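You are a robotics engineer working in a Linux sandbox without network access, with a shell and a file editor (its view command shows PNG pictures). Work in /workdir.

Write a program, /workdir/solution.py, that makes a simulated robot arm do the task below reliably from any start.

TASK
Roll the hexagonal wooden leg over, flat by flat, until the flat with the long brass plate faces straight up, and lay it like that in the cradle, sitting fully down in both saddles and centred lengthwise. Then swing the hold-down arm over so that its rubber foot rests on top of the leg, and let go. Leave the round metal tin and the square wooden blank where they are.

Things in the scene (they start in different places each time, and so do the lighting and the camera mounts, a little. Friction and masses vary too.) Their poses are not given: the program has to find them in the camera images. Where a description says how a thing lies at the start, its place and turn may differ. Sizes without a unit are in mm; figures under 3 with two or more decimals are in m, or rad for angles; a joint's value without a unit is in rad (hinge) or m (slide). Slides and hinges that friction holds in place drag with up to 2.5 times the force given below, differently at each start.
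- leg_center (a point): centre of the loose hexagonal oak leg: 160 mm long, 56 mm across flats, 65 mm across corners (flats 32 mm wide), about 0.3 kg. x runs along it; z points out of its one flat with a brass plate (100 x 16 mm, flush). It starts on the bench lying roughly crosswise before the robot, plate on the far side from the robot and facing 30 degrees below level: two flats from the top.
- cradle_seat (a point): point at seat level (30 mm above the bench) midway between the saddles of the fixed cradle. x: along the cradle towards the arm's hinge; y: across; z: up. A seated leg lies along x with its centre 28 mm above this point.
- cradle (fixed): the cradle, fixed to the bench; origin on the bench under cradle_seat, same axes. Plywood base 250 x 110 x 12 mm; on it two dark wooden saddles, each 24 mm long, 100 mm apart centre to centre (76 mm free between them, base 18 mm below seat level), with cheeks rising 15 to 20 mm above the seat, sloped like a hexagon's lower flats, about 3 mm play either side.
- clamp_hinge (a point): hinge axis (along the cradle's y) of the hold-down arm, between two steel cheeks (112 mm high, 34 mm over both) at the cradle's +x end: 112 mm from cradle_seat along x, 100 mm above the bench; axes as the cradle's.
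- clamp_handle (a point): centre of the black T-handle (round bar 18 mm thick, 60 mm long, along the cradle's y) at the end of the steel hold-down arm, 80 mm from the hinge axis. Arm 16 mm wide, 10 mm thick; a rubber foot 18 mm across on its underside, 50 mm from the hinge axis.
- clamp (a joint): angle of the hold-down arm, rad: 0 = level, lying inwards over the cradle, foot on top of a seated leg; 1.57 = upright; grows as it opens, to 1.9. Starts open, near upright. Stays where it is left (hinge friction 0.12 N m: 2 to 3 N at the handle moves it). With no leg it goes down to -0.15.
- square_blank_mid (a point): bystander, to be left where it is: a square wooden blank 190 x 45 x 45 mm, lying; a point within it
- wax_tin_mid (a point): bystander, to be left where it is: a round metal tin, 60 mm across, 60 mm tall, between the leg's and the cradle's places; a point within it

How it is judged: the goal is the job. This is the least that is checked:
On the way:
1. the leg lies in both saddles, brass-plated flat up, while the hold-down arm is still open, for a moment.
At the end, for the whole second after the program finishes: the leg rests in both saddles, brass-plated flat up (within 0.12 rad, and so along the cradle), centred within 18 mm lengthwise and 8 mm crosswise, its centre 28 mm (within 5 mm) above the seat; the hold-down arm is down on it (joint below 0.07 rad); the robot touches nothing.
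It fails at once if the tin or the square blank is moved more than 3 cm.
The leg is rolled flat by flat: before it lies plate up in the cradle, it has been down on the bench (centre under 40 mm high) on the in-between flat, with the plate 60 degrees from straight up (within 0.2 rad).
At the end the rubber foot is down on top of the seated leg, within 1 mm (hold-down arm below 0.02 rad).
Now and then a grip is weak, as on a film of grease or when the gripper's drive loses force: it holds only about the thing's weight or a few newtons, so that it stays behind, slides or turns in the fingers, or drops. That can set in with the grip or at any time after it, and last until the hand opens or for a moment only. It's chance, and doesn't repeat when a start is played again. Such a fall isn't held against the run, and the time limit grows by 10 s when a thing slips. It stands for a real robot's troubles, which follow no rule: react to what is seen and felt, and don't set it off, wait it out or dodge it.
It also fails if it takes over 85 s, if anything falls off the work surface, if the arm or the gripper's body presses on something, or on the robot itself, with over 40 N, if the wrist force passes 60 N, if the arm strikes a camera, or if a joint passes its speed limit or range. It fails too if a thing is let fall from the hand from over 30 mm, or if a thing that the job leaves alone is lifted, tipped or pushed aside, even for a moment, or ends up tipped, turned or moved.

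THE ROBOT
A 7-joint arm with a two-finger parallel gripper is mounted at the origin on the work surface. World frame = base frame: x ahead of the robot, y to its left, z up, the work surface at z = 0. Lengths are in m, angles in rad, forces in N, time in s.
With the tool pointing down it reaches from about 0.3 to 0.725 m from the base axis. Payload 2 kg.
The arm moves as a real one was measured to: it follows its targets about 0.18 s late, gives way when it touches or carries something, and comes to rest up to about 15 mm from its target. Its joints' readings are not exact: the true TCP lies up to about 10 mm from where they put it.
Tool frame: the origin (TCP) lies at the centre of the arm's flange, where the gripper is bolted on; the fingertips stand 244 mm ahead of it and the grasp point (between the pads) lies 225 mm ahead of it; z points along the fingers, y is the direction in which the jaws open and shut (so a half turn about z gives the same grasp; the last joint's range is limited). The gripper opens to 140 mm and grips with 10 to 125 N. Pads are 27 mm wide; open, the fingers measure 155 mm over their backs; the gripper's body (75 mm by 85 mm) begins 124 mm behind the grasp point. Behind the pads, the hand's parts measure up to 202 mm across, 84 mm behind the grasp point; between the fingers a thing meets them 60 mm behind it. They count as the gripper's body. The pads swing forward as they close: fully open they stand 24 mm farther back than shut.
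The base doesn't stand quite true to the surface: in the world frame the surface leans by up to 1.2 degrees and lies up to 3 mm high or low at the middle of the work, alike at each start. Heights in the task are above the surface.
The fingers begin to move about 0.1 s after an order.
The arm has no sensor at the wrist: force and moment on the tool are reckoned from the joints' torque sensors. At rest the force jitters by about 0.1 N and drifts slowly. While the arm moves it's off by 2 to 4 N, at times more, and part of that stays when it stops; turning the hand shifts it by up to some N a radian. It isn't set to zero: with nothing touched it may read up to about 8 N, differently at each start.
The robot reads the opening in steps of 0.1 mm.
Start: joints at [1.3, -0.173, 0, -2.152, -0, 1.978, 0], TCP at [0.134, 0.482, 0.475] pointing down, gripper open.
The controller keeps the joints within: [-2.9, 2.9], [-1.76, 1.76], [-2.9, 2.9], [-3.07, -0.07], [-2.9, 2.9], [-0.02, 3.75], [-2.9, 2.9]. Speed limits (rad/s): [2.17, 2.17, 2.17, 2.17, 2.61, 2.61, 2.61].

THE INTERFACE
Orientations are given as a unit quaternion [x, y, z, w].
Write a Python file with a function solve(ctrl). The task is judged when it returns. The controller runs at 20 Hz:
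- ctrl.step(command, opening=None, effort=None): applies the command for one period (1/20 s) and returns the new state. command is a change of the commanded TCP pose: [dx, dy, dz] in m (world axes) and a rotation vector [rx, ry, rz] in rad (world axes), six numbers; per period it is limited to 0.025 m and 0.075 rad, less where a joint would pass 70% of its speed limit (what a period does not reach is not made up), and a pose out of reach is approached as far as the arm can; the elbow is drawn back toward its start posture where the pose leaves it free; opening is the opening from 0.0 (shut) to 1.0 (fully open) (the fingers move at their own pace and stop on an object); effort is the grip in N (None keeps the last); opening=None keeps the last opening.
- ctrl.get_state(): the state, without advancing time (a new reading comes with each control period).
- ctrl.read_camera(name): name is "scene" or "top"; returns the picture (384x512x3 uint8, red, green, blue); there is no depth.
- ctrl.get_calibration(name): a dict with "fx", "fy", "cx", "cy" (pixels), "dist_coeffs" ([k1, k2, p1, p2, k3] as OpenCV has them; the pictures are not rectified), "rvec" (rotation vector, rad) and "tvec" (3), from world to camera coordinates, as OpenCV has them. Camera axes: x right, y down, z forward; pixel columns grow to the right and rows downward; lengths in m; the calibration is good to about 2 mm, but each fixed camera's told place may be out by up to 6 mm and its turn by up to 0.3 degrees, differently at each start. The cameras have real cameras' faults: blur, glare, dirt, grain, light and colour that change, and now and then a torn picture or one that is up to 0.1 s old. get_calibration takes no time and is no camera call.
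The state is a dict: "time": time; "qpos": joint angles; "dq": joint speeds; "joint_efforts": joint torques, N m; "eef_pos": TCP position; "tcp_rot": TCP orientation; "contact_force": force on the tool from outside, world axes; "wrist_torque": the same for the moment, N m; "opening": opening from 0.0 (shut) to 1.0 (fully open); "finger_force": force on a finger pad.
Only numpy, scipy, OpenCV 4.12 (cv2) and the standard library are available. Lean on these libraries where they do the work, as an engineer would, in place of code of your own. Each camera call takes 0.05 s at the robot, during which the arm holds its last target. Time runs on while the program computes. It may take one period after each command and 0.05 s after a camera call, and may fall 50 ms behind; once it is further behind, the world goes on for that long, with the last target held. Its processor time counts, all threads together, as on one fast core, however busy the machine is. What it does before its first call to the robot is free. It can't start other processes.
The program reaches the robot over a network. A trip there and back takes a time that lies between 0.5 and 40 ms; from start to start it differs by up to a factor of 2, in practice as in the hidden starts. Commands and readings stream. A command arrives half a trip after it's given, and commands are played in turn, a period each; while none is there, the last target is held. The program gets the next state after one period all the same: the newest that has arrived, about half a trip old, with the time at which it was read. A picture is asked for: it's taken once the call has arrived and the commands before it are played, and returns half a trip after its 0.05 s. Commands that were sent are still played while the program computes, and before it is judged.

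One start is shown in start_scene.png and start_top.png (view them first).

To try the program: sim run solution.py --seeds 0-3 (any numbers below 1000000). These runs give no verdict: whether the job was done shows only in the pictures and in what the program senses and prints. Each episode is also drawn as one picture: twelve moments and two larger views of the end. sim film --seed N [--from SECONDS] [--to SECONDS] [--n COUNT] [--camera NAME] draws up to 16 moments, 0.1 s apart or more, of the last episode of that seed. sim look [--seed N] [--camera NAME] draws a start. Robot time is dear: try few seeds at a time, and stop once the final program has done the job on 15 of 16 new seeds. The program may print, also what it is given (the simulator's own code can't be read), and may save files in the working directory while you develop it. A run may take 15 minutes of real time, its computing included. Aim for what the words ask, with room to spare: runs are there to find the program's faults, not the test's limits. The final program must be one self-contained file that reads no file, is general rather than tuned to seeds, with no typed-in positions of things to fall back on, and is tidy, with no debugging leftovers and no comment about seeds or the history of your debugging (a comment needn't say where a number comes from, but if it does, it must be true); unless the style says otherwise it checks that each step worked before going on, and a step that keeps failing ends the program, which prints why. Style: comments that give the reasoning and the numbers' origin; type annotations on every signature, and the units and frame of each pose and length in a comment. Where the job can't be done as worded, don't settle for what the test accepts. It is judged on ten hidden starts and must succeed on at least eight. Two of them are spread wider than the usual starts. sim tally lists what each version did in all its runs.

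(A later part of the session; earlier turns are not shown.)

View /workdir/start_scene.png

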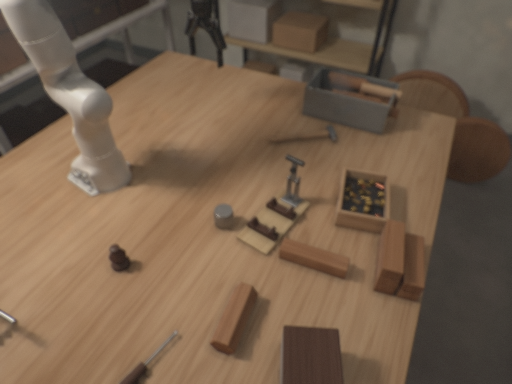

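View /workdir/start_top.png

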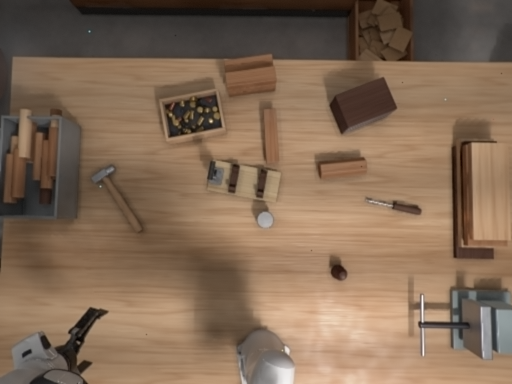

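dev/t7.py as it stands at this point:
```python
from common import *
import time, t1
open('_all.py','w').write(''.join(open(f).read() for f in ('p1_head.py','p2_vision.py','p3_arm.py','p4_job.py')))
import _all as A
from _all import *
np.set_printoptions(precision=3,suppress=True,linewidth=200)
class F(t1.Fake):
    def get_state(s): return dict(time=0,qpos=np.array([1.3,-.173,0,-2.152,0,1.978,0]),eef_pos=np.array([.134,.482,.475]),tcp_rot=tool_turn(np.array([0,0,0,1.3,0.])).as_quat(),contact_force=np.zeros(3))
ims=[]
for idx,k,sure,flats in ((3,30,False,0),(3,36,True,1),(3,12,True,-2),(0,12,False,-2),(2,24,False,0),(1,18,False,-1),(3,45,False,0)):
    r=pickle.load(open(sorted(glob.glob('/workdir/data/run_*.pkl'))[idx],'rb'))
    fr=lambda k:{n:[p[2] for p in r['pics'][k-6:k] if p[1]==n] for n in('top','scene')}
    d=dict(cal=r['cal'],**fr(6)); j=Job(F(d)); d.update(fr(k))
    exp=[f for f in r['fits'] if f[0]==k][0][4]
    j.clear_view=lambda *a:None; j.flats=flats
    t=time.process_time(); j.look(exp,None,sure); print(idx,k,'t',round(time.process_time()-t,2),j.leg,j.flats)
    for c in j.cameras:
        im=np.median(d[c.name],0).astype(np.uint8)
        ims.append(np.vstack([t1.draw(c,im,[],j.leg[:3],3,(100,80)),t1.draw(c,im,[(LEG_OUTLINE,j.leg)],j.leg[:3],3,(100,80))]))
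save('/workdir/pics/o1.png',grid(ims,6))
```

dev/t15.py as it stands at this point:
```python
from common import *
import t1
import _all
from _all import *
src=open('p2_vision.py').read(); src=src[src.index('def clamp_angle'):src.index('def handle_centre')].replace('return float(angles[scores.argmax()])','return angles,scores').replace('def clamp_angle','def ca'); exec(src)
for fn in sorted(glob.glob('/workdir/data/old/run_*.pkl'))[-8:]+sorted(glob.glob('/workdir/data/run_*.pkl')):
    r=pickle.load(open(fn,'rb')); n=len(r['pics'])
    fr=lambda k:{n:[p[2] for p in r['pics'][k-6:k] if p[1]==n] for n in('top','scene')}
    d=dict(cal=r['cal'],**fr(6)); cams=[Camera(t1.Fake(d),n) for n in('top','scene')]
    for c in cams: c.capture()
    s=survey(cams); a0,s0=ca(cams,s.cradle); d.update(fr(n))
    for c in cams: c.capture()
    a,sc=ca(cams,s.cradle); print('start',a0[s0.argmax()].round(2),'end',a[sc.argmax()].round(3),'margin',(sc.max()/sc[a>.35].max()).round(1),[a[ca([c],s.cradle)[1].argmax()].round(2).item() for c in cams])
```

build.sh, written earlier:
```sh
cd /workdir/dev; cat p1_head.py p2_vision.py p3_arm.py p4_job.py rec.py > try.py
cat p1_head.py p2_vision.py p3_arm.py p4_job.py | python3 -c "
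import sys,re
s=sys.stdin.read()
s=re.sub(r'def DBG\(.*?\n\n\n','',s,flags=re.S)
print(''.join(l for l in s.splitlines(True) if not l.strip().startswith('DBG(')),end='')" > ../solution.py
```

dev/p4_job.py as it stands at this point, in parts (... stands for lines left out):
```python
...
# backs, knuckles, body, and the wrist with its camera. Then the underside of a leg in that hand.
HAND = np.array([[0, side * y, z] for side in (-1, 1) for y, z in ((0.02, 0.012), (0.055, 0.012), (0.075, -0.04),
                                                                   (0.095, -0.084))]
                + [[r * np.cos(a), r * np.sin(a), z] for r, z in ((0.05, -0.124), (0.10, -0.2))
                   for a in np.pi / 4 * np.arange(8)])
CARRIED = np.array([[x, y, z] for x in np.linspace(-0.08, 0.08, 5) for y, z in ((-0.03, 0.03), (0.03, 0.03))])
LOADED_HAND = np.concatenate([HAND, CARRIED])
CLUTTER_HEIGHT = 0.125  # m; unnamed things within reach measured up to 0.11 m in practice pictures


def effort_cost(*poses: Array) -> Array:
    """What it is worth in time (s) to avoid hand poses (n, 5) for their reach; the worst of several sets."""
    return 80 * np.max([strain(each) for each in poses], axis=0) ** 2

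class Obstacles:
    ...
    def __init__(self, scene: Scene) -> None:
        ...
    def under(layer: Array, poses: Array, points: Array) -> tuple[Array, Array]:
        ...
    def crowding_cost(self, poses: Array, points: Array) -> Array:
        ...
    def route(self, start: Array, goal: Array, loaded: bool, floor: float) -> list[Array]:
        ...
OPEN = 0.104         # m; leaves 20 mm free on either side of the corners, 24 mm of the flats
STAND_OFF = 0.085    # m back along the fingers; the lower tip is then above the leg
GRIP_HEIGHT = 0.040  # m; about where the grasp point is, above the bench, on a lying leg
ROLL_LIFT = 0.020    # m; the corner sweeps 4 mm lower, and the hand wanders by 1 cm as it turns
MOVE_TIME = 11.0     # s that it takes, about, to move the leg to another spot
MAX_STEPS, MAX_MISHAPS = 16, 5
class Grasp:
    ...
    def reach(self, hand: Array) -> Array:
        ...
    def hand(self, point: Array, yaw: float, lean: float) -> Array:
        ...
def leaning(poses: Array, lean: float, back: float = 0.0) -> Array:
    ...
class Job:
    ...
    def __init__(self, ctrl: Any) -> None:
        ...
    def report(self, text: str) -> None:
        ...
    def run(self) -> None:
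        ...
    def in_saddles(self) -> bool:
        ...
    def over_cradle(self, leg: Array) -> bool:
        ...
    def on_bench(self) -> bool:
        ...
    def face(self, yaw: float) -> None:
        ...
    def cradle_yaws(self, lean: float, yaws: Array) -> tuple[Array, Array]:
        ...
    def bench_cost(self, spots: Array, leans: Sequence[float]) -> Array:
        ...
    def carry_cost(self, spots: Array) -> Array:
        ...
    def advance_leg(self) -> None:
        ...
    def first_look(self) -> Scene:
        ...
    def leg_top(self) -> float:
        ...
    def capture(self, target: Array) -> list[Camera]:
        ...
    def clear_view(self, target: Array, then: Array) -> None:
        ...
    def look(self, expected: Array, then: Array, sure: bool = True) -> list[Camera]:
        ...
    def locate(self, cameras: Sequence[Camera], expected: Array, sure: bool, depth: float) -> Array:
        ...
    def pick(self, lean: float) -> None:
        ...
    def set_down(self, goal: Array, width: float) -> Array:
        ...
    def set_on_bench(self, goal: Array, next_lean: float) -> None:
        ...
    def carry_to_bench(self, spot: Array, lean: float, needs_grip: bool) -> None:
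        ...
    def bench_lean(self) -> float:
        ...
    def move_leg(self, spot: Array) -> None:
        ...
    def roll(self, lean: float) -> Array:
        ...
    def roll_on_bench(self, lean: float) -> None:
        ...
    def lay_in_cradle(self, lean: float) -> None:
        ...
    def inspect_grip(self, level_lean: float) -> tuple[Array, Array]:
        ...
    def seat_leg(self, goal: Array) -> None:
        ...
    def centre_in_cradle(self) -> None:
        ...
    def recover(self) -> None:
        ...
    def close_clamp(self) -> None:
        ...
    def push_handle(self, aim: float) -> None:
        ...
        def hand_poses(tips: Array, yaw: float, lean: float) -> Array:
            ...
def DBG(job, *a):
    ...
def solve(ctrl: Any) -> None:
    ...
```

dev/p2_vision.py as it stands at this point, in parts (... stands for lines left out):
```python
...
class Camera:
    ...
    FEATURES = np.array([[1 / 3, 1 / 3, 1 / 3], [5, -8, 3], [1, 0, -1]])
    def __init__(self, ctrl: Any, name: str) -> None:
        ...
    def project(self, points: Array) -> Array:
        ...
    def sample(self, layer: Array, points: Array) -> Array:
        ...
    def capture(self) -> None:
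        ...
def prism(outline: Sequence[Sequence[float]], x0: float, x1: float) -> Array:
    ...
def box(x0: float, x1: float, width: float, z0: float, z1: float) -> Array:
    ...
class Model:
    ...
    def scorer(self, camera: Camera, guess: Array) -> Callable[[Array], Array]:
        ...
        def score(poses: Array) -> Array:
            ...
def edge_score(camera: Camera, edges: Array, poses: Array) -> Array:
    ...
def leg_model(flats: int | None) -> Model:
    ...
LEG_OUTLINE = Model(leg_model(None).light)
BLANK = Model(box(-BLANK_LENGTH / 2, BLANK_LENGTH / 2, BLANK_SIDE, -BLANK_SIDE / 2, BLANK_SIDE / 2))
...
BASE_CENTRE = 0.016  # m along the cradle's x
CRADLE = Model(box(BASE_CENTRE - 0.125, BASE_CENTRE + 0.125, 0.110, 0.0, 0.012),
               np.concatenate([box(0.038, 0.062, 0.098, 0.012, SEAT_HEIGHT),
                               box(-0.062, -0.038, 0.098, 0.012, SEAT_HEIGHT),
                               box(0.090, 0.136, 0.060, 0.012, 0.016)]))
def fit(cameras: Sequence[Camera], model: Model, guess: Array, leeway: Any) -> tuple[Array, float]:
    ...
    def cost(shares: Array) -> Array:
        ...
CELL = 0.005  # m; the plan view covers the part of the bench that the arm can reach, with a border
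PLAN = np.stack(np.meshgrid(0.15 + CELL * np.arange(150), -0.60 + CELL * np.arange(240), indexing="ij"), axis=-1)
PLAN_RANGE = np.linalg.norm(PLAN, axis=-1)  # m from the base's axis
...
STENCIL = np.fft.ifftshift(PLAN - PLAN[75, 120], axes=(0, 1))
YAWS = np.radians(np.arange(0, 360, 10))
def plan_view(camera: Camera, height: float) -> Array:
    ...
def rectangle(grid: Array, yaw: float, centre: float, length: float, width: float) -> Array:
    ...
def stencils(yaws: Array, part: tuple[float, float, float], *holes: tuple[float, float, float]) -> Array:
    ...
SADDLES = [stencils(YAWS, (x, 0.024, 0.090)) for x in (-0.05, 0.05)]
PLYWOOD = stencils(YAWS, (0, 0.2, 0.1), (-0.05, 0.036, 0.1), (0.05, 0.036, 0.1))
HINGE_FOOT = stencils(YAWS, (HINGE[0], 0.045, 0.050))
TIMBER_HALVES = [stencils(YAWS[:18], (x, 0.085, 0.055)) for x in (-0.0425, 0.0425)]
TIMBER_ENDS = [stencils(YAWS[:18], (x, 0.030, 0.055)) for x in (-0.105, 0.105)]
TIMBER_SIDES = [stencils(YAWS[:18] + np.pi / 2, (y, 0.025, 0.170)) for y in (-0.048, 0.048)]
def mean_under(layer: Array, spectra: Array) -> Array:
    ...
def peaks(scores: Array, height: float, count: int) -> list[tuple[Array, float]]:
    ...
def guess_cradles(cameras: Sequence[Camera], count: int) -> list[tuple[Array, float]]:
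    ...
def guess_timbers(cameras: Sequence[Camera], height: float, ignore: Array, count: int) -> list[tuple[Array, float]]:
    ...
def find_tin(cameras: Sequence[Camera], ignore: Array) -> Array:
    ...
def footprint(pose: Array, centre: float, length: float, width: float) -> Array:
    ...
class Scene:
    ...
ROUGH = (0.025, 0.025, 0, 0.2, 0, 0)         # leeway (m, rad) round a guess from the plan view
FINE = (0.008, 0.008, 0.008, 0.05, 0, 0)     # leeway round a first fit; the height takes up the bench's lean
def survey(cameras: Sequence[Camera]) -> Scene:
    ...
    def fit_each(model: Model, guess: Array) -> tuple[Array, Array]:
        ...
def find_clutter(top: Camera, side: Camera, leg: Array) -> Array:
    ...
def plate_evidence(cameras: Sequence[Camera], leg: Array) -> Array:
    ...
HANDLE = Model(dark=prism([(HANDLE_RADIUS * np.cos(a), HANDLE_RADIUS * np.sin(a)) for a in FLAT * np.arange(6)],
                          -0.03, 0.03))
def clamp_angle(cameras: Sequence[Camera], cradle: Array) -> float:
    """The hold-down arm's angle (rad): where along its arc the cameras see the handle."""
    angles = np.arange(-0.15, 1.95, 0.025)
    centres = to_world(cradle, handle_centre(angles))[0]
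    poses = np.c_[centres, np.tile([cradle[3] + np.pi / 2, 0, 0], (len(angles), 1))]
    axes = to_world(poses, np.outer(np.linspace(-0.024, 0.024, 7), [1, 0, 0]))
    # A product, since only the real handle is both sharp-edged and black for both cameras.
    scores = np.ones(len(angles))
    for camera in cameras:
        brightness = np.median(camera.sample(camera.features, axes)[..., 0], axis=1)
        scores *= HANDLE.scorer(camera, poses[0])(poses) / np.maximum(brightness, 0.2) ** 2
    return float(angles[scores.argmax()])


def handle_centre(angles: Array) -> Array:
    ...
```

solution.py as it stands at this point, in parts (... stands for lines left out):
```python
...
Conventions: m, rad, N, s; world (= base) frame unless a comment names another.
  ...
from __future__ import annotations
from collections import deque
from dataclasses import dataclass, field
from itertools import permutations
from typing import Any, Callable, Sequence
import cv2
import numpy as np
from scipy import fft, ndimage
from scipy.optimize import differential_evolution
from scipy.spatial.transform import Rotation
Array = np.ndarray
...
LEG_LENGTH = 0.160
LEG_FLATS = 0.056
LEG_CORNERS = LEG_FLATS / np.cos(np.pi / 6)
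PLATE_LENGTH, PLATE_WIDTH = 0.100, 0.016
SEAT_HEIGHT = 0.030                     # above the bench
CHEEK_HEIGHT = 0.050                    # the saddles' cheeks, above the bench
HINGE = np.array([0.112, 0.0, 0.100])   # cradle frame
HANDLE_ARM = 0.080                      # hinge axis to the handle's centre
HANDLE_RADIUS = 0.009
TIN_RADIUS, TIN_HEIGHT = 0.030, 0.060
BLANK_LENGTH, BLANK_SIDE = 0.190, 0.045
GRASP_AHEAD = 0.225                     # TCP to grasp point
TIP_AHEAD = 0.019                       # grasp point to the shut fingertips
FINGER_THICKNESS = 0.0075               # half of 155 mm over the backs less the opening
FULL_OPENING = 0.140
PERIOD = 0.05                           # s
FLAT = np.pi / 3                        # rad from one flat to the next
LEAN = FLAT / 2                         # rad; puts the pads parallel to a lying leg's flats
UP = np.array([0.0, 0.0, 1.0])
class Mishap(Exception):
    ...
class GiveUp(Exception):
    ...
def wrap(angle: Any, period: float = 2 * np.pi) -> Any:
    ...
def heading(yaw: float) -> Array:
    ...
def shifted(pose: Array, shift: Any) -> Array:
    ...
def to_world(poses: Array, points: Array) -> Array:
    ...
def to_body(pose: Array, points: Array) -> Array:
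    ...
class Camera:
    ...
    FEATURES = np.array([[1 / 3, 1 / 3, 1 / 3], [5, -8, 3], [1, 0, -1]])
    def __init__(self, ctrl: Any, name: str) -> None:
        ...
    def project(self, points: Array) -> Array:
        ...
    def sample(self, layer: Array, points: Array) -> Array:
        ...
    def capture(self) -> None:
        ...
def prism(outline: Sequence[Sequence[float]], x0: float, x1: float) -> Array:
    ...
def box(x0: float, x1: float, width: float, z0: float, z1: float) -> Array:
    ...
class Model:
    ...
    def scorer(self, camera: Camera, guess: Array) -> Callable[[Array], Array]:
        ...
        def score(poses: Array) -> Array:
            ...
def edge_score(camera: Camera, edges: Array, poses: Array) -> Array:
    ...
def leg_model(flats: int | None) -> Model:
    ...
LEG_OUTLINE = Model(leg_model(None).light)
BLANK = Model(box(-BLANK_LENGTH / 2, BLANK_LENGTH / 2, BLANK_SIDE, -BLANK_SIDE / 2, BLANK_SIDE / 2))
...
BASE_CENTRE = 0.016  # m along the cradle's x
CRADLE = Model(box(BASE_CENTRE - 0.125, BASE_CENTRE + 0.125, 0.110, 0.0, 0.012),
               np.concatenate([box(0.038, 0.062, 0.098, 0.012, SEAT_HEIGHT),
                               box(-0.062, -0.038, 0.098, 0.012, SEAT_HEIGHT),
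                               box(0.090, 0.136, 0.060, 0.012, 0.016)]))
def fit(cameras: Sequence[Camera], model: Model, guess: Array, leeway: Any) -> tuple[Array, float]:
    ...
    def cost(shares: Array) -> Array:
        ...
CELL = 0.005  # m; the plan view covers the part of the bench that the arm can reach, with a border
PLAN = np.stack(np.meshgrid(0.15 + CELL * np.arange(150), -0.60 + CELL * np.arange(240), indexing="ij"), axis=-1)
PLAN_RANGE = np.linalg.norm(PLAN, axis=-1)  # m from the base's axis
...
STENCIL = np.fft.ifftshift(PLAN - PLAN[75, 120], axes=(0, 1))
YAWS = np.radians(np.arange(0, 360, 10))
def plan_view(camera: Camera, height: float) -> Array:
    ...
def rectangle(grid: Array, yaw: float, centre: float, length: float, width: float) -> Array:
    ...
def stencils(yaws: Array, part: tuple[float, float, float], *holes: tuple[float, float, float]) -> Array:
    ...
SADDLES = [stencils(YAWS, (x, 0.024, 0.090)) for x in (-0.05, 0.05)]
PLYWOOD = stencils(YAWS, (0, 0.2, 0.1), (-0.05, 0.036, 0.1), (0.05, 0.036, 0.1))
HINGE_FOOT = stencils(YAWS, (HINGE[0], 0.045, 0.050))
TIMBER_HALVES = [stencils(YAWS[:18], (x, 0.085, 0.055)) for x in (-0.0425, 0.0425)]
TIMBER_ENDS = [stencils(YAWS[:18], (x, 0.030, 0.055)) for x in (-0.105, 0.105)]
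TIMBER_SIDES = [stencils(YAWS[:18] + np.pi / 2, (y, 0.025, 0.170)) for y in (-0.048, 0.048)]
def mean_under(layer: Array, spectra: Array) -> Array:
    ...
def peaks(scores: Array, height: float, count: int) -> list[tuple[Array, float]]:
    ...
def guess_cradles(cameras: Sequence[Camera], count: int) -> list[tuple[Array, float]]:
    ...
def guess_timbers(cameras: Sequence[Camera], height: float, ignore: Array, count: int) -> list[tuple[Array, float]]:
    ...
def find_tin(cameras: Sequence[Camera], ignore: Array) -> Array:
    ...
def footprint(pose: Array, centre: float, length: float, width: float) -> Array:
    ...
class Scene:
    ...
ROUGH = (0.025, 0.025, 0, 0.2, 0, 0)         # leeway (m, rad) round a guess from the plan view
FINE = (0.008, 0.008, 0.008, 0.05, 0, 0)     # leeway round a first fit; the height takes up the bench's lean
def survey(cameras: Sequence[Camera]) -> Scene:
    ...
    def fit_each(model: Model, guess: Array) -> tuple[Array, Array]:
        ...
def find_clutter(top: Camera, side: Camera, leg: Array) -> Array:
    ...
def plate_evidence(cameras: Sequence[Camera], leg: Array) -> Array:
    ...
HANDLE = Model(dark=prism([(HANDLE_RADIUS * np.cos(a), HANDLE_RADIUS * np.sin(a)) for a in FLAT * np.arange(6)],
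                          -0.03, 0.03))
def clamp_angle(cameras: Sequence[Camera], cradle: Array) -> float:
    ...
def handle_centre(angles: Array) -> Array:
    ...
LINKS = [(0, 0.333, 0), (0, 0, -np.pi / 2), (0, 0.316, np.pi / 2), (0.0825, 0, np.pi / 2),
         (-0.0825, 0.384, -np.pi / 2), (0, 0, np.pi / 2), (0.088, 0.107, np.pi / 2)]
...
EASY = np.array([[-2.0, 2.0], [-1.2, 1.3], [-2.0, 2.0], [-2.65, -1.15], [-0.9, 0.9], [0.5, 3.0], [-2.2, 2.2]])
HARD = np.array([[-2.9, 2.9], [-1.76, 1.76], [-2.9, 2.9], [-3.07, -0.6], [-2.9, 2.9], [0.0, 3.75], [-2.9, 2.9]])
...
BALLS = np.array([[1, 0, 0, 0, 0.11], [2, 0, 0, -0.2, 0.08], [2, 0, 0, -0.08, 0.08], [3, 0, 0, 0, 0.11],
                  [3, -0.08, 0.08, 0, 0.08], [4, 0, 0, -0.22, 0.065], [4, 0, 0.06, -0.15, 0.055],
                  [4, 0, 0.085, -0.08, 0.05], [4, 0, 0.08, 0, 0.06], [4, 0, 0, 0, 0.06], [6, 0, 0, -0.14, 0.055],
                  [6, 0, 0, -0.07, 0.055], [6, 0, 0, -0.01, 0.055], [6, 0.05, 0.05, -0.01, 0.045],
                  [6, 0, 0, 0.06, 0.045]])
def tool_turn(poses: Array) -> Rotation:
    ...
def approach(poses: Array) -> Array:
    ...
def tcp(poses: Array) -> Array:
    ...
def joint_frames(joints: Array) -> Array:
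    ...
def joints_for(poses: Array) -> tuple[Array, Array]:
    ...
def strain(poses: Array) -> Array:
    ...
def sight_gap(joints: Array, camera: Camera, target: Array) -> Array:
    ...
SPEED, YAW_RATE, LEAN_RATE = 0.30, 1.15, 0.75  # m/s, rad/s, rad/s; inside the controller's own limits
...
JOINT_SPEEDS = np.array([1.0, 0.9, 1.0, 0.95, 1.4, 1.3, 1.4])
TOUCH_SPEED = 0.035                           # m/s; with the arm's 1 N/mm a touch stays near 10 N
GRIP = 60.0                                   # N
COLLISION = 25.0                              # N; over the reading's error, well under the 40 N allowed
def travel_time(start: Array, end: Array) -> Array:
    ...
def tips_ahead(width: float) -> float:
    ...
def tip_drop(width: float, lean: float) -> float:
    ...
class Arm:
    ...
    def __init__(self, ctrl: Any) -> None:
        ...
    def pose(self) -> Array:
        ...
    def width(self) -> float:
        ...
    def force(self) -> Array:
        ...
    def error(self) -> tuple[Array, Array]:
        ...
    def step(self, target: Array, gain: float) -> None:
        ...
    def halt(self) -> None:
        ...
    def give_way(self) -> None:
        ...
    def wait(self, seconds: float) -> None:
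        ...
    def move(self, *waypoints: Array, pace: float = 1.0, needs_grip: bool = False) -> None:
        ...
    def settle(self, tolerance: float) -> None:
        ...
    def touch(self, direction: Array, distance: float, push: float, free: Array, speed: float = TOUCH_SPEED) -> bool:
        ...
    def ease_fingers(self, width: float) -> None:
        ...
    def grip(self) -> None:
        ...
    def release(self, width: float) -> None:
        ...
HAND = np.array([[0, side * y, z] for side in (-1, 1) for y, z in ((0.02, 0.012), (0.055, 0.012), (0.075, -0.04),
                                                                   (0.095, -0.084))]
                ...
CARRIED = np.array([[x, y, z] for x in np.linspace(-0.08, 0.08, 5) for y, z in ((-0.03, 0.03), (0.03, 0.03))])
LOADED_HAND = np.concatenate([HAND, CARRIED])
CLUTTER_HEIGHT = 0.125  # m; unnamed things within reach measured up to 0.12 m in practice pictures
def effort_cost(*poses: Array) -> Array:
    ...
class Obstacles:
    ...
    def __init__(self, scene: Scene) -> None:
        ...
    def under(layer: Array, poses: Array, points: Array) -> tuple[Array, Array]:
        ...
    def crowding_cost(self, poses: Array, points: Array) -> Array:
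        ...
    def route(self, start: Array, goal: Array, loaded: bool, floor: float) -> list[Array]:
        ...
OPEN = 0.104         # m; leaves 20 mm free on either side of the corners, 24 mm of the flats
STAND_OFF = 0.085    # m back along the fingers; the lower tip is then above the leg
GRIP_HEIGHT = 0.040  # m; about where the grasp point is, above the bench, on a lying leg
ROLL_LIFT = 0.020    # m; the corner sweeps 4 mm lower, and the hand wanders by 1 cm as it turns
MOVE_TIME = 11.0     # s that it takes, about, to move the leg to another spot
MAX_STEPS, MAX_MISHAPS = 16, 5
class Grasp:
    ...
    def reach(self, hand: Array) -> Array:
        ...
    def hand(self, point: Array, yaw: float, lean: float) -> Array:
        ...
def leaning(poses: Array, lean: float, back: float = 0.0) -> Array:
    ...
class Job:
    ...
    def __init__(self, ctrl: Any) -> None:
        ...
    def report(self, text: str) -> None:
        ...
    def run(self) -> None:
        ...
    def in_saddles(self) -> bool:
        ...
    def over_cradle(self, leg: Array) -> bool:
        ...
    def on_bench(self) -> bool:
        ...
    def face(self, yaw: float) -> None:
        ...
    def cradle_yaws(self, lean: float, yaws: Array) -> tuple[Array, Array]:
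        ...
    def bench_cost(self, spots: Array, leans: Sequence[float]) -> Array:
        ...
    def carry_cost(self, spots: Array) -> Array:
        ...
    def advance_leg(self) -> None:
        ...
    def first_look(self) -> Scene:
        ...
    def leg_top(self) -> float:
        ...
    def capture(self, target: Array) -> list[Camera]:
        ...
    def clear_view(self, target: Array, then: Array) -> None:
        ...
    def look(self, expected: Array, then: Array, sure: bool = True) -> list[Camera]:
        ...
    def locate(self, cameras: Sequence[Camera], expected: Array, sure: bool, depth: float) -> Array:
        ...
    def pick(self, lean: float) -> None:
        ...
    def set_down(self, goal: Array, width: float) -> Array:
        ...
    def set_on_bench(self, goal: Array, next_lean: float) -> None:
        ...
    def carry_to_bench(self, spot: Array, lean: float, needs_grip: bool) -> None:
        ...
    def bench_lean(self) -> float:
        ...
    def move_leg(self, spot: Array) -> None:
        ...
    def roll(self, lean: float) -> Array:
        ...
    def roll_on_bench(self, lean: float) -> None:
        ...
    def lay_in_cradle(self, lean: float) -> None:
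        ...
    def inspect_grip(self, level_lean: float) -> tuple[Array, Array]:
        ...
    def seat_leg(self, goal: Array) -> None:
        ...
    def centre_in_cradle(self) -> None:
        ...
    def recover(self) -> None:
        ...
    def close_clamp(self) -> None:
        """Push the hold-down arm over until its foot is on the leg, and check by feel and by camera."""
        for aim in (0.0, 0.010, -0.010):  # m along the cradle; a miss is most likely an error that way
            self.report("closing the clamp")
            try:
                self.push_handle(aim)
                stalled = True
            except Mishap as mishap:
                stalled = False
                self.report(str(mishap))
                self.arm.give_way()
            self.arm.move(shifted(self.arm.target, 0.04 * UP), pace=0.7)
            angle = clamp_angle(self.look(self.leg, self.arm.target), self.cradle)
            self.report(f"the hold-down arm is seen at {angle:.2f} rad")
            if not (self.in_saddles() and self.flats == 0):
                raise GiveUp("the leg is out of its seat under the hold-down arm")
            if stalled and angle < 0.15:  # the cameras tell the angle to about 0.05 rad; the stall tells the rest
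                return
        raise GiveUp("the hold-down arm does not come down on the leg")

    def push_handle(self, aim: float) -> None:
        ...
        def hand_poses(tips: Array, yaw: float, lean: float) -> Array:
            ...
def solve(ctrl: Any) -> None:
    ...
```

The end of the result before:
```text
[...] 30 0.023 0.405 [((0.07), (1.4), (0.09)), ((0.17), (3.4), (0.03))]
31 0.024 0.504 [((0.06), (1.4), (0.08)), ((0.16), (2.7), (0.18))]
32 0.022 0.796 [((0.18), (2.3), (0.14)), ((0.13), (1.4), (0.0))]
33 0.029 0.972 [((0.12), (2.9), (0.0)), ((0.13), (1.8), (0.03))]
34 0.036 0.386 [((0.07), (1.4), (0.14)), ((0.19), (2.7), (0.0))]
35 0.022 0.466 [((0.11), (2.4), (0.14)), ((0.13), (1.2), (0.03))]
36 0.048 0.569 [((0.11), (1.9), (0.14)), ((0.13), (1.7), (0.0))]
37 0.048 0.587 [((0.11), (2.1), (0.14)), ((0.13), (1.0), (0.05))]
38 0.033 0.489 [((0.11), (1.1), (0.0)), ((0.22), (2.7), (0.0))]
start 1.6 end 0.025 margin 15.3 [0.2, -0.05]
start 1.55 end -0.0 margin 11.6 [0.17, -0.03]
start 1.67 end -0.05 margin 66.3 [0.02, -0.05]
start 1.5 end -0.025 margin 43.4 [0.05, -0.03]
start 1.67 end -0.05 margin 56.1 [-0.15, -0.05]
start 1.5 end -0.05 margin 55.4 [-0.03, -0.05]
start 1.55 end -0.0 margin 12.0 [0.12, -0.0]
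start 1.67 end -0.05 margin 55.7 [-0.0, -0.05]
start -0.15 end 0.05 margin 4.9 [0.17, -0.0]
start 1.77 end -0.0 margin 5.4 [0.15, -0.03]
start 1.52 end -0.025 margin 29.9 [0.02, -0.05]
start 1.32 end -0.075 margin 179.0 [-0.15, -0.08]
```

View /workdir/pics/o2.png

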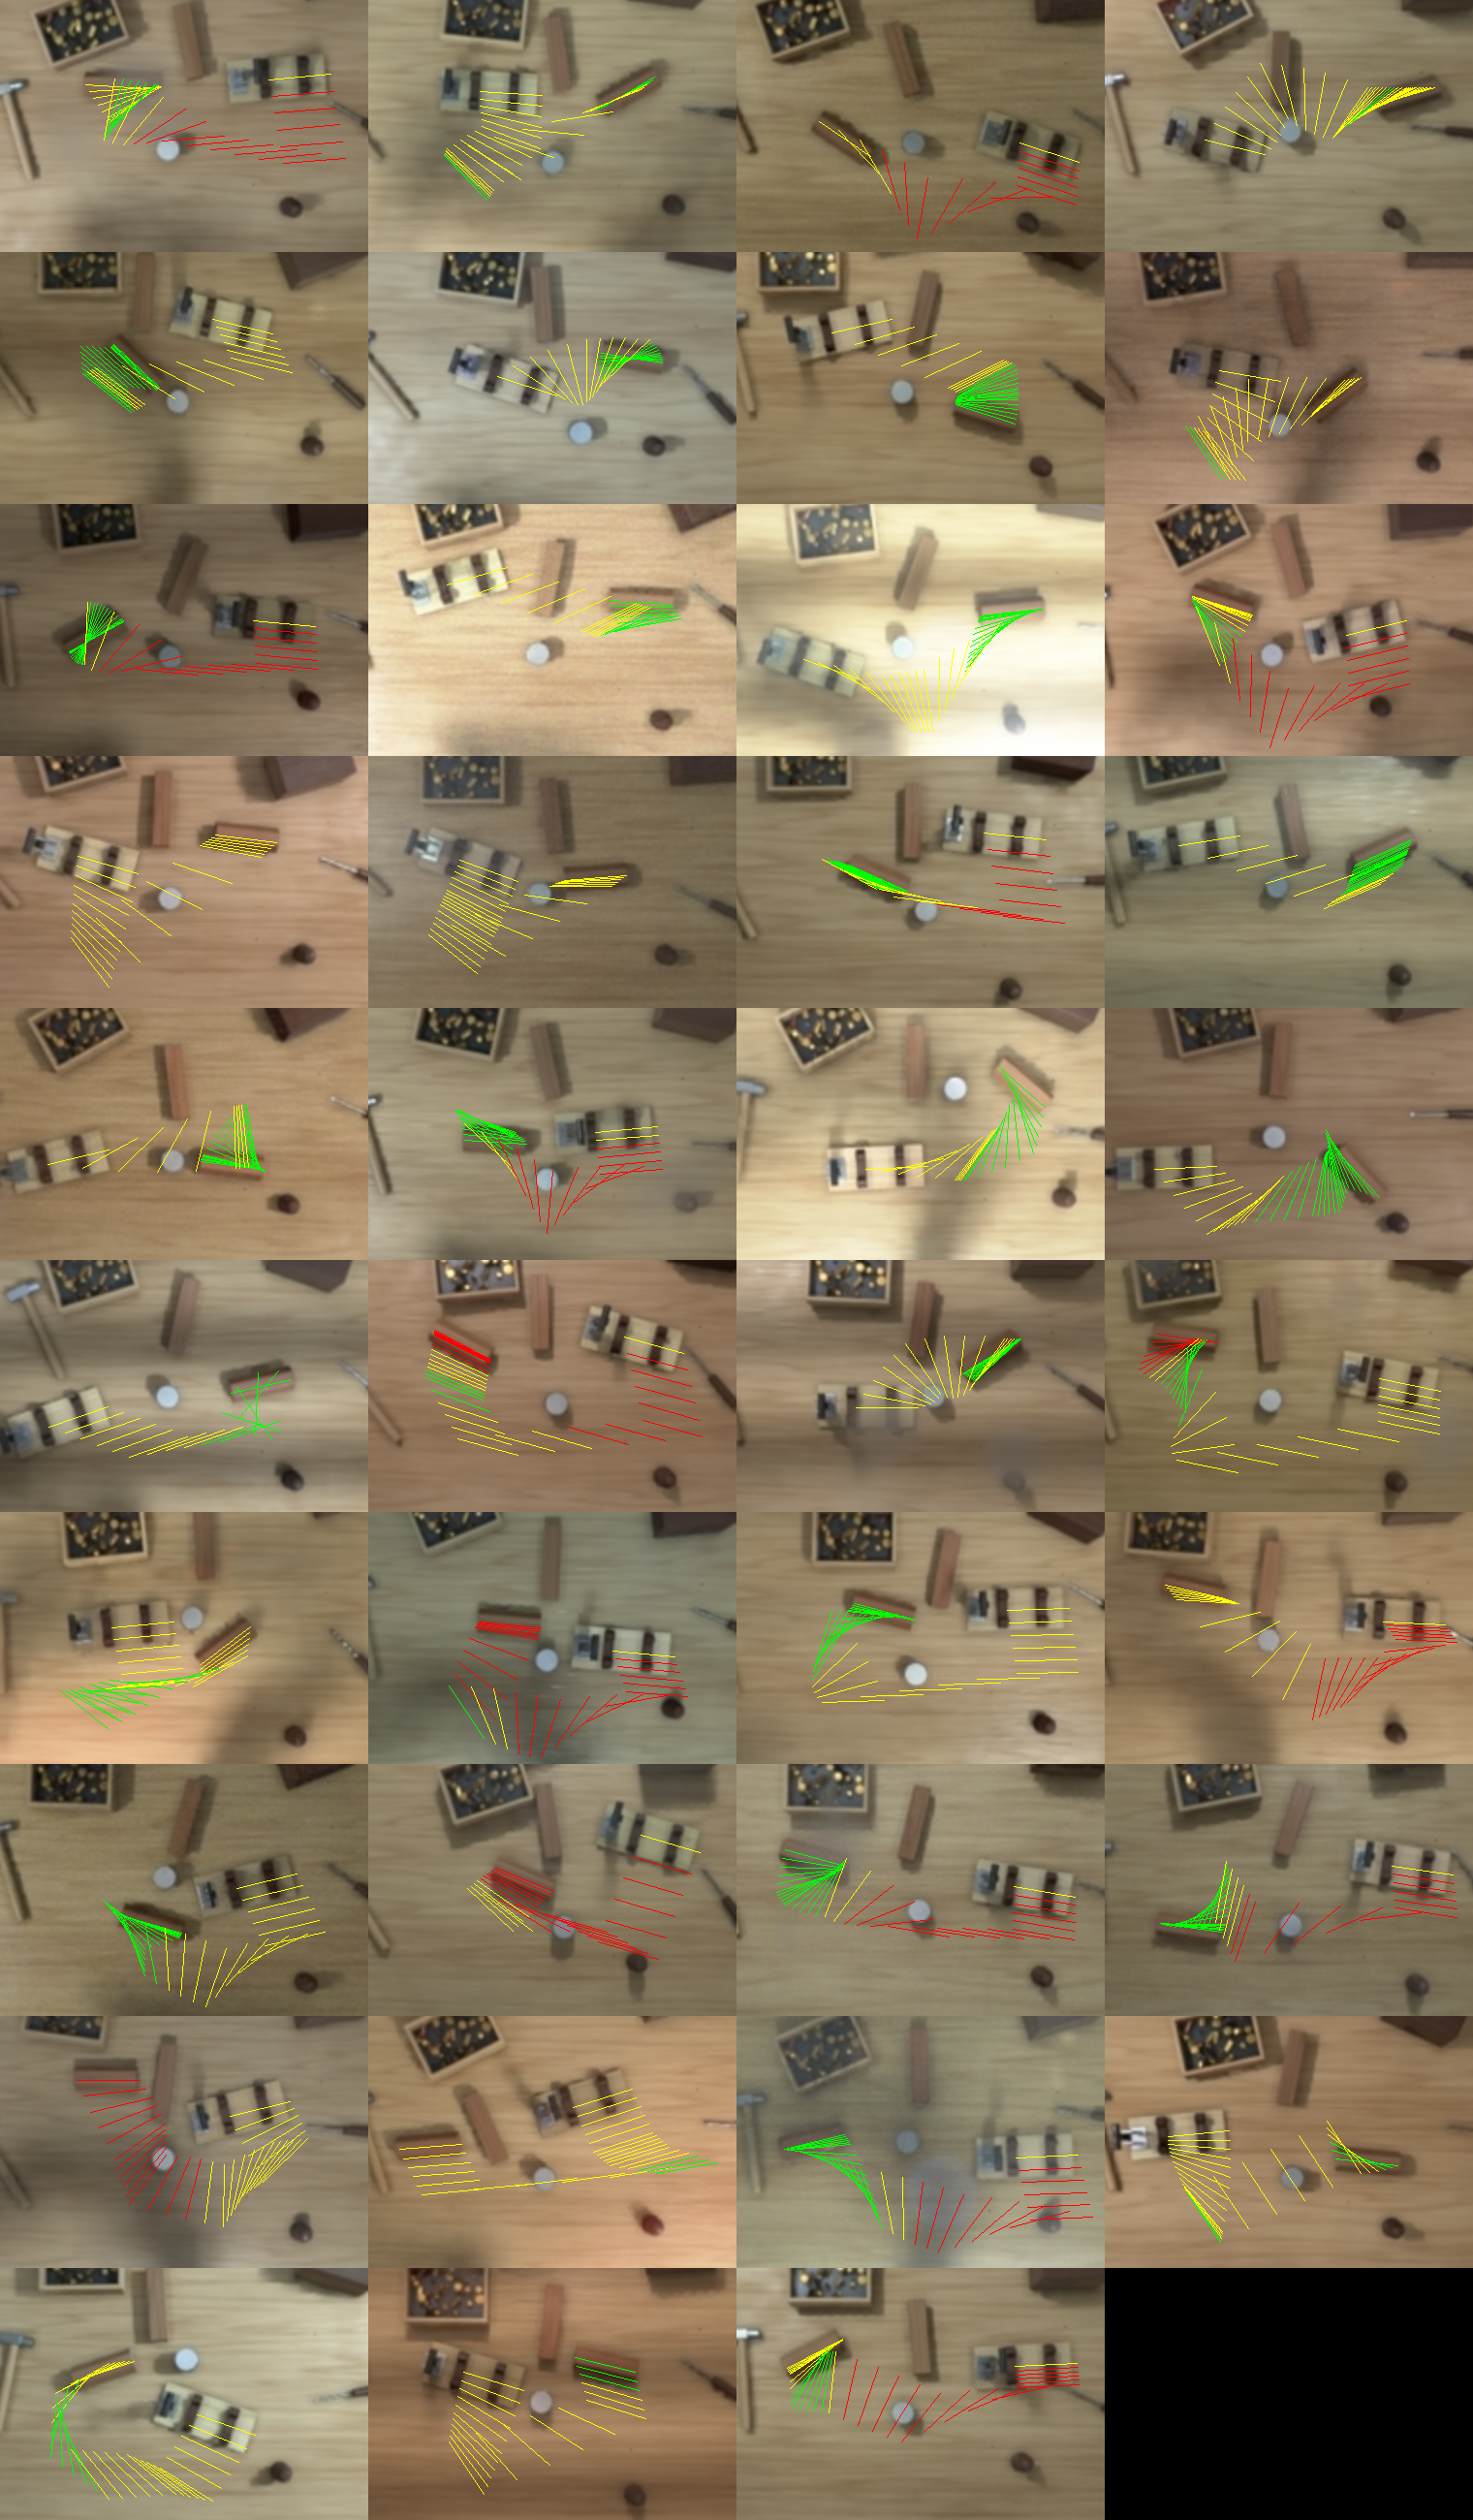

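```bash
cd /workdir/dev; sed -i 's/measured up to 0.11 m in practice/measured up to 0.12 m in practice/' p4_job.py; sed -i 's|/ np.maximum(brightness, 0.2) \*\* 2|/ np.maximum(brightness, 0.3)|' p2_vision.py; sh build.sh; cd ..; sim run dev/try.py --seeds 103,106,107 | grep -v plan | cut -c1-150; sim tally | tail -2; cd dev; python3 t7.py >/dev/null 2>&1; python3 t15.py
```

```text
seed 103: ran (61.85 s, 2.26 s of it while the program computed)
  peaks (forces smoothed over 0.04 s; joint_speed as a share of its limit): {'wrist_N': 17.62, 'joint_speed': 0.64}
  printed:
      0.0 s  moving the leg to where it can be rolled
      5.5       touch True [ 3.04 -2.41  2.93  0.5   6.4 ] 0.015
      6.7       grip 61.8 62 [ 0.14 -0.62 -0.96]
     10.3       down [ 2.78  2.22 -0.2  -1.14  1.48] [-0.7  -0.19  3.32]
     12.6       look [-5.15 -1.1  -5.04 -0.41  0.    0.  ] 2.86 2 1
     12.6          flats 2 [-0.34 -0.32  0.02 -0.08 -0.16 -0.24] [0.9 0.  0. ]
     12.6 s  the leg lies (131, 209, -35) mm from its seat, its plate 120 degrees from up
     12.6 s  rolling the leg by one flat
     15.9       touch True [1.72 1.34 2.26 1.44 4.54] 0.0
     17.1       grip 53.4 62 [-1.16 -1.98 -3.82]
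     20.6       down [  2.41  -1.09   5.68  -5.64 -10.21] [-0.87  0.44  2.88]
     21.2       pressed [  4.37  -1.56   2.91  -9.13 -20.11] [-0.65 -0.23  7.04] 15
     23.8       look [ -5.26  -9.37  -4.72 -13.     0.     0.  ] 2.78 2 1
     23.8          flats 1 [-0.22  1.14 -0.1  -0.16 -0.24 -0.17] [0.87 0.   0.  ]
     23.8 s  the leg lies (122, 208, -34) mm from its seat, its plate 60 degrees from up
     23.8 s  rolling the last flat and taking the leg to the cradle
     27.3       touch True [ 0.85  1.75 -0.68  0.32  3.86] 0.0
     28.5       grip 53.5 61 [ 0.17 -1.1  -3.7 ]
     33.6       held [-2.43 -1.73  0.    0.    0.    0.  ] 2.41 [-2.21 -2.57  0.   -7.08 27.89  0.  ] 2.42 1 -0.24861494912215618
     37.0       down [-1.1  -3.98  0.04 -1.72 -2.78] [-2.45 -1.89  6.68]
     40.7       look [  1.46 -10.17  -1.11 -14.13   0.     0.  ] 3.23 2 4
     40.7          flats 0 [ 1.18 -0.11 -0.16 -0.24 -0.16 -0.14] [1.64 0.   0.  ]
     40.7 s  the leg lies (-10, -1, -1) mm from its seat, its plate 0 degrees from up
     40.7 s  centring the leg in the cradle
     44.3       touch False [-10.89  -2.78   7.24   4.39  -3.63] -0.00511477609269285
     45.1       grip 53.2 59 [-7.67 -2.32  7.75]
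     47.8       down [ -4.92  -6.26   0.21   9.06 -15.24] [-2.65 -1.51 10.39]
     51.7       look [-1.51 -6.58 -2.08  8.19  0.    0.  ] 3.22 2 4
     51.7          flats 0 [ 1.17 -0.09 -0.16 -0.24 -0.16 -0.13] [1.66 0.   0.  ]
     51.7 s  the leg lies (-6, 2, -2) mm from its seat, its plate 0 degrees from up
     51.7 s  closing the clamp
     57.9 s  the push stalled -2 mm from the height of the closed handle
     59.8       look [-0.23 -1.51  1.2   9.98  0.    0.  ] 2.91 2 4
     59.8          flats 0 [ 0.65 -0.17 -0.16 -0.24 -0.16 -0.23] [1.67 0.   0.  ]
     59.8 s  the leg lies (-8, 2, -1) mm from its seat, its plate 0 degrees from up
     59.8 s  the hold-down arm is seen at -0.03 rad
     59.8 s  done
    WEAK [(20.7, 19, 55.4), (20.75, 17, 55.5), (20.8, 17, 55.5)] [(21.2, 15, 55.5)] 11
    MAXERR 0.03 42.4
    FILE 1799222322620
seed 106: ran (51.1 s, 1.68 s of it while the program computed)
  peaks (forces smoothed over 0.04 s; joint_speed as a share of its limit): {'wrist_N': 16.97, 'joint_speed': 0.52}
  printed:
      0.0 s  moving the leg to where it can be rolled
      5.4       touch True [ 4.34  0.64  6.29 18.04  7.65] 0.0
      6.6       grip 61.6 61 [ 0.9  -0.69 -0.37]
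     10.9       down [ 1.95  0.83 -3.56  0.41 -3.47] [-1.2  -0.93  5.21]
     13.2       look [ -8.52  -5.15  -5.46 -17.51   0.     0.  ] 1.92 2 1
     13.2          flats 2 [-0.47 -0.37  0.02 -0.08 -0.16 -0.26] [0.88 0.   0.  ]
     13.2 s  the leg lies (35, 247, -37) mm from its seat, its plate 120 degrees from up
     13.2 s  rolling the leg by one flat
     16.6       touch True [ 0.45  2.12 -0.63  0.45  3.38] 0.0
     17.8       grip 53.4 62 [ 0.65 -1.06 -0.59]
     21.2       down [ 2.37 -0.89  5.69 -5.68 -9.9 ] [ 0.54 -0.41  3.45]
     22.0       pressed [  5.28  -0.9    2.83  -6.09 -23.34] [-4.61  0.22 12.59] 14
     24.6       look [ -4.64 -11.64   2.2  -14.52   0.     0.  ] 2.04 2 1
     24.6          flats 1 [-0.34  0.69 -0.12 -0.16 -0.24 -0.19] [0.86 0.   0.  ]
     24.6 s  the leg lies (25, 242, -28) mm from its seat, its plate 60 degrees from up
     24.6 s  rolling the last flat and taking the leg to the cradle
     28.2       touch True [-3.38  4.46 -8.62 -0.01  2.39] 0.0
     29.4       grip 53.5 62 [ 1.34  0.19 -0.55]
     34.4       held [-6.34 -0.84 -9.99  0.    0.    0.  ] 1.91 [ -6.46  -0.96 -10.56 -13.78  24.85   0.  ] 1.93 2 -0.5062577429286499
     37.5       down [ 1.05  0.38 -4.61 -2.04 -9.71] [-5.44 -1.61  6.53]
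     40.1       look [  2.4    0.97  -1.68 -36.79   0.     0.  ] 2.48 2 4
     40.1          flats 0 [ 0.96 -0.24 -0.16 -0.24 -0.16 -0.14] [1.31 0.   0.  ]
     40.1 s  the leg lies (2, -2, -2) mm from its seat, its plate 0 degrees from up
     40.1 s  closing the clamp
     47.5 s  the push stalled -2 mm from the height of the closed handle
     49.1       look [  0.88  -0.55  -0.75 -26.51   0.     0.  ] 2.28 2 4
     49.1          flats 0 [ 0.67 -0.28 -0.16 -0.24 -0.16 -0.12] [1.29 0.   0.  ]
     49.1 s  the leg lies (1, -3, -2) mm from its seat, its plate 0 degrees from up
     49.1 s  the hold-down arm is seen at -0.10 rad
     49.1 s  done
    WEAK [(21.39, 18, 55.4), (21.44, 16, 55.5), (21.49, 16, 55.5)] [(21.99, 14, 55.5)] 13
    MAXERR 0.026 8.1
    FILE 1799222289300
seed 107: ran (50.29 s, 2.18 s of it while the program computed)
  peaks (forces smoothed over 0.04 s; joint_speed as a share of its limit): {'wrist_N': 18.79, 'joint_speed': 0.51}
  printed:
      0.0 s  moving the leg to where it can be rolled
      5.5       touch True [  4.47   2.31   3.63 -19.74  -1.34] 0.0
      6.7       grip 61.7 61 [ 0.05  3.62 -0.97]
     10.0       down [ 2.22 -0.28 -0.82  3.59  2.47] [-1.38  0.45  7.73]
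     12.6       look [-0.07 -4.29 -3.54  1.62  0.    0.  ] 3.05 2 1
     12.6          flats -2 [-0.56 -0.53 -0.16 -0.08  0.   -0.08] [-0.17  0.    0.  ]
     12.6 s  the leg lies (400, -93, -39) mm from its seat, its plate 120 degrees from up
     12.6 s  rolling the leg by one flat
     15.6       touch True [ 1.1   3.98  2.35  1.93 -2.43] 0.0
     16.8       grip 53.5 61 [-0.49  1.46  0.94]
     20.7       down [-1.66  0.2  -2.36 -3.78  2.25] [-1.35 -1.34  8.03]
     23.3       look [  6.02   1.15  -4.61 -19.43   0.     0.  ] 3.2 2 1
     23.3          flats -1 [-0.48 -0.39 -0.24 -0.16 -0.08  0.08] [-0.19  0.    0.  ]
     23.3 s  the leg lies (400, -101, -40) mm from its seat, its plate 60 degrees from up
     23.3 s  rolling the last flat and taking the leg to the cradle
     26.9       touch True [  6.59   2.6    1.66  -9.32 -13.94] 0.0
     28.2       grip 53.4 61 [ 0.58  2.55 -0.84]
     33.8       held [-1.07 -1.13  9.69  0.    0.    0.  ] 2.74 [ -0.95  -1.13   9.55 -23.54 -41.31   0.  ] 2.79 2 0.517985028766285
     37.3       down [-5.15  5.18  2.06  2.89 -0.07] [-2.74  0.46  7.2 ]
     39.9       look [ -3.32   4.97  -3.04 -32.4    0.     0.  ] 3.26 2 4
     39.9          flats 0 [ 1.68 -0.2  -0.16 -0.24 -0.16 -0.23] [-1.26  0.    0.  ]
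     39.9 s  the leg lies (6, 1, -4) mm from its seat, its plate 0 degrees from up
     39.9 s  closing the clamp
     46.7 s  the push stalled -0 mm from the height of the closed handle
     48.3       look [-0.21  0.2  -1.49  2.42  0.    0.  ] 2.96 2 4
     48.3          flats 0 [ 0.71 -0.1  -0.16 -0.24 -0.16 -0.17] [-1.26  0.    0.  ]
     48.3 s  the leg lies (6, 2, -5) mm from its seat, its plate 0 degrees from up
     48.3 s  the hold-down arm is seen at -0.08 rad
     48.3 s  done
    WEAK [] [] 0
    MAXERR 0.024 12.3
    FILE 1799222281278
seed 103 drawn, picture: /workdir/pics/film_75_103.png
seed 106 drawn, picture: /workdir/pics/film_75_106.png
seed 107 drawn, picture: /workdir/pics/film_75_107.png
3 run
version 19, dev/try.py: 3 runs, on seeds 103,106-107; peak wrist force 19 N, highest fall 0 mm, largest shift of a thing to be left alone 0 mm
The program as it stands hasn't run.
start 1.6 end -0.0 margin 6.4 [0.17, -0.03]
start 1.52 end -0.0 margin 5.0 [0.17, -0.0]
start 1.67 end -0.05 margin 17.2 [0.02, -0.05]
start 1.52 end -0.025 margin 9.5 [0.02, -0.03]
start 1.67 end -0.0 margin 16.0 [-0.15, -0.0]
start 1.52 end -0.05 margin 11.8 [-0.0, -0.05]
start 1.52 end 0.025 margin 5.1 [0.17, -0.0]
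start 1.67 end -0.0 margin 14.4 [-0.0, -0.0]
start 1.67 end 0.025 margin 3.9 [0.1, -0.0]
start 1.75 end 0.075 margin 4.7 [0.15, -0.0]
start 1.52 end -0.0 margin 11.0 [0.02, -0.03]
start 1.35 end -0.05 margin 37.3 [-0.15, -0.05]
start 1.65 end -0.075 margin 7.1 [-0.03, -0.08]
start 1.3 end -0.1 margin 2.9 [-0.15, -0.1]
start 1.47 end -0.025 margin 13.1 [-0.15, -0.03]
```

```bash
cd /workdir/dev; sed -i 's|if stalled and angle < 0.15:  # the cameras tell the angle to about 0.05 rad; the stall tells the rest|if stalled and angle < 0.2:  # the cameras tell the angle to about 0.1 rad; the stall tells the rest|' p4_job.py; grep -n "stalled and" p4_job.py; sh build.sh; cd ..; awk 'length>120' solution.py; md5sum solution.py; sim run solution.py --seeds 108-111 2>&1 | tee dev/final_c.log | grep -v "rolling\|moving\|closing"; sim tally | tail -1
```

```text
599:            if stalled and angle < 0.2:  # the cameras tell the angle to about 0.1 rad; the stall tells the rest
499b7015817103576ebb5274c70c758f  solution.py
seed 108: ran (50.03 s, 2.27 s of it while the program computed)
  peaks (forces smoothed over 0.04 s; joint_speed as a share of its limit): {'wrist_N': 17.16, 'joint_speed': 0.55}
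  printed:
     13.3 s  the leg lies (441, -33, -34) mm from its seat, its plate 120 degrees from up
     23.8 s  the leg lies (438, -28, -35) mm from its seat, its plate 60 degrees from up
     39.5 s  the leg lies (6, 2, -3) mm from its seat, its plate 0 degrees from up
     46.4 s  the push stalled -2 mm from the height of the closed handle
     48.0 s  the leg lies (6, 3, -4) mm from its seat, its plate 0 degrees from up
     48.0 s  the hold-down arm is seen at -0.10 rad
     48.0 s  done
seed 109: ran (50.17 s, 2.24 s of it while the program computed)
  peaks (forces smoothed over 0.04 s; joint_speed as a share of its limit): {'wrist_N': 13.28, 'joint_speed': 0.5}
  printed:
     13.9 s  the leg lies (-378, -180, -31) mm from its seat, its plate 120 degrees from up
     25.0 s  the leg lies (-376, -190, -31) mm from its seat, its plate 60 degrees from up
     40.7 s  the leg lies (8, -3, -4) mm from its seat, its plate 0 degrees from up
     46.6 s  the push stalled +2 mm from the height of the closed handle
     48.2 s  the leg lies (8, -3, -3) mm from its seat, its plate 0 degrees from up
     48.2 s  the hold-down arm is seen at 0.02 rad
     48.2 s  done
seed 110: ran (49.54 s, 1.82 s of it while the program computed)
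  peaks (forces smoothed over 0.04 s; joint_speed as a share of its limit): {'wrist_N': 19.04, 'joint_speed': 0.51}
  printed:
     12.9 s  the leg lies (-29, 230, -33) mm from its seat, its plate 120 degrees from up
     23.6 s  the leg lies (-35, 226, -31) mm from its seat, its plate 60 degrees from up
     38.7 s  the leg lies (-2, -1, -2) mm from its seat, its plate 0 degrees from up
     45.6 s  the push stalled -1 mm from the height of the closed handle
     47.5 s  the leg lies (-2, -2, -2) mm from its seat, its plate 0 degrees from up
     47.5 s  the hold-down arm is seen at 0.02 rad
     47.5 s  done
seed 111: ran (43.84 s, 1.91 s of it while the program computed)
  peaks (forces smoothed over 0.04 s; joint_speed as a share of its limit): {'wrist_N': 16.43, 'joint_speed': 0.54}
  printed:
     14.1 s  the leg lies (315, -135, -34) mm from its seat, its plate 60 degrees from up
     34.2 s  the leg lies (4, -2, -0) mm from its seat, its plate 0 degrees from up
     40.4 s  the push stalled -6 mm from the height of the closed handle
     41.9 s  the leg lies (5, -2, -1) mm from its seat, its plate 0 degrees from up
     41.9 s  the hold-down arm is seen at -0.03 rad
     41.9 s  done
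seed 108 drawn, picture: /workdir/pics/film_79_108.png
seed 109 drawn, picture: /workdir/pics/film_79_109.png
seed 110 drawn, picture: /workdir/pics/film_79_110.png
seed 111 drawn, picture: /workdir/pics/film_79_111.png
4 run
version 20, solution.py as it stands: 4 runs, on seeds 108-111; peak wrist force 19 N, highest fall 0 mm, largest shift of a thing to be left alone 0 mm
```

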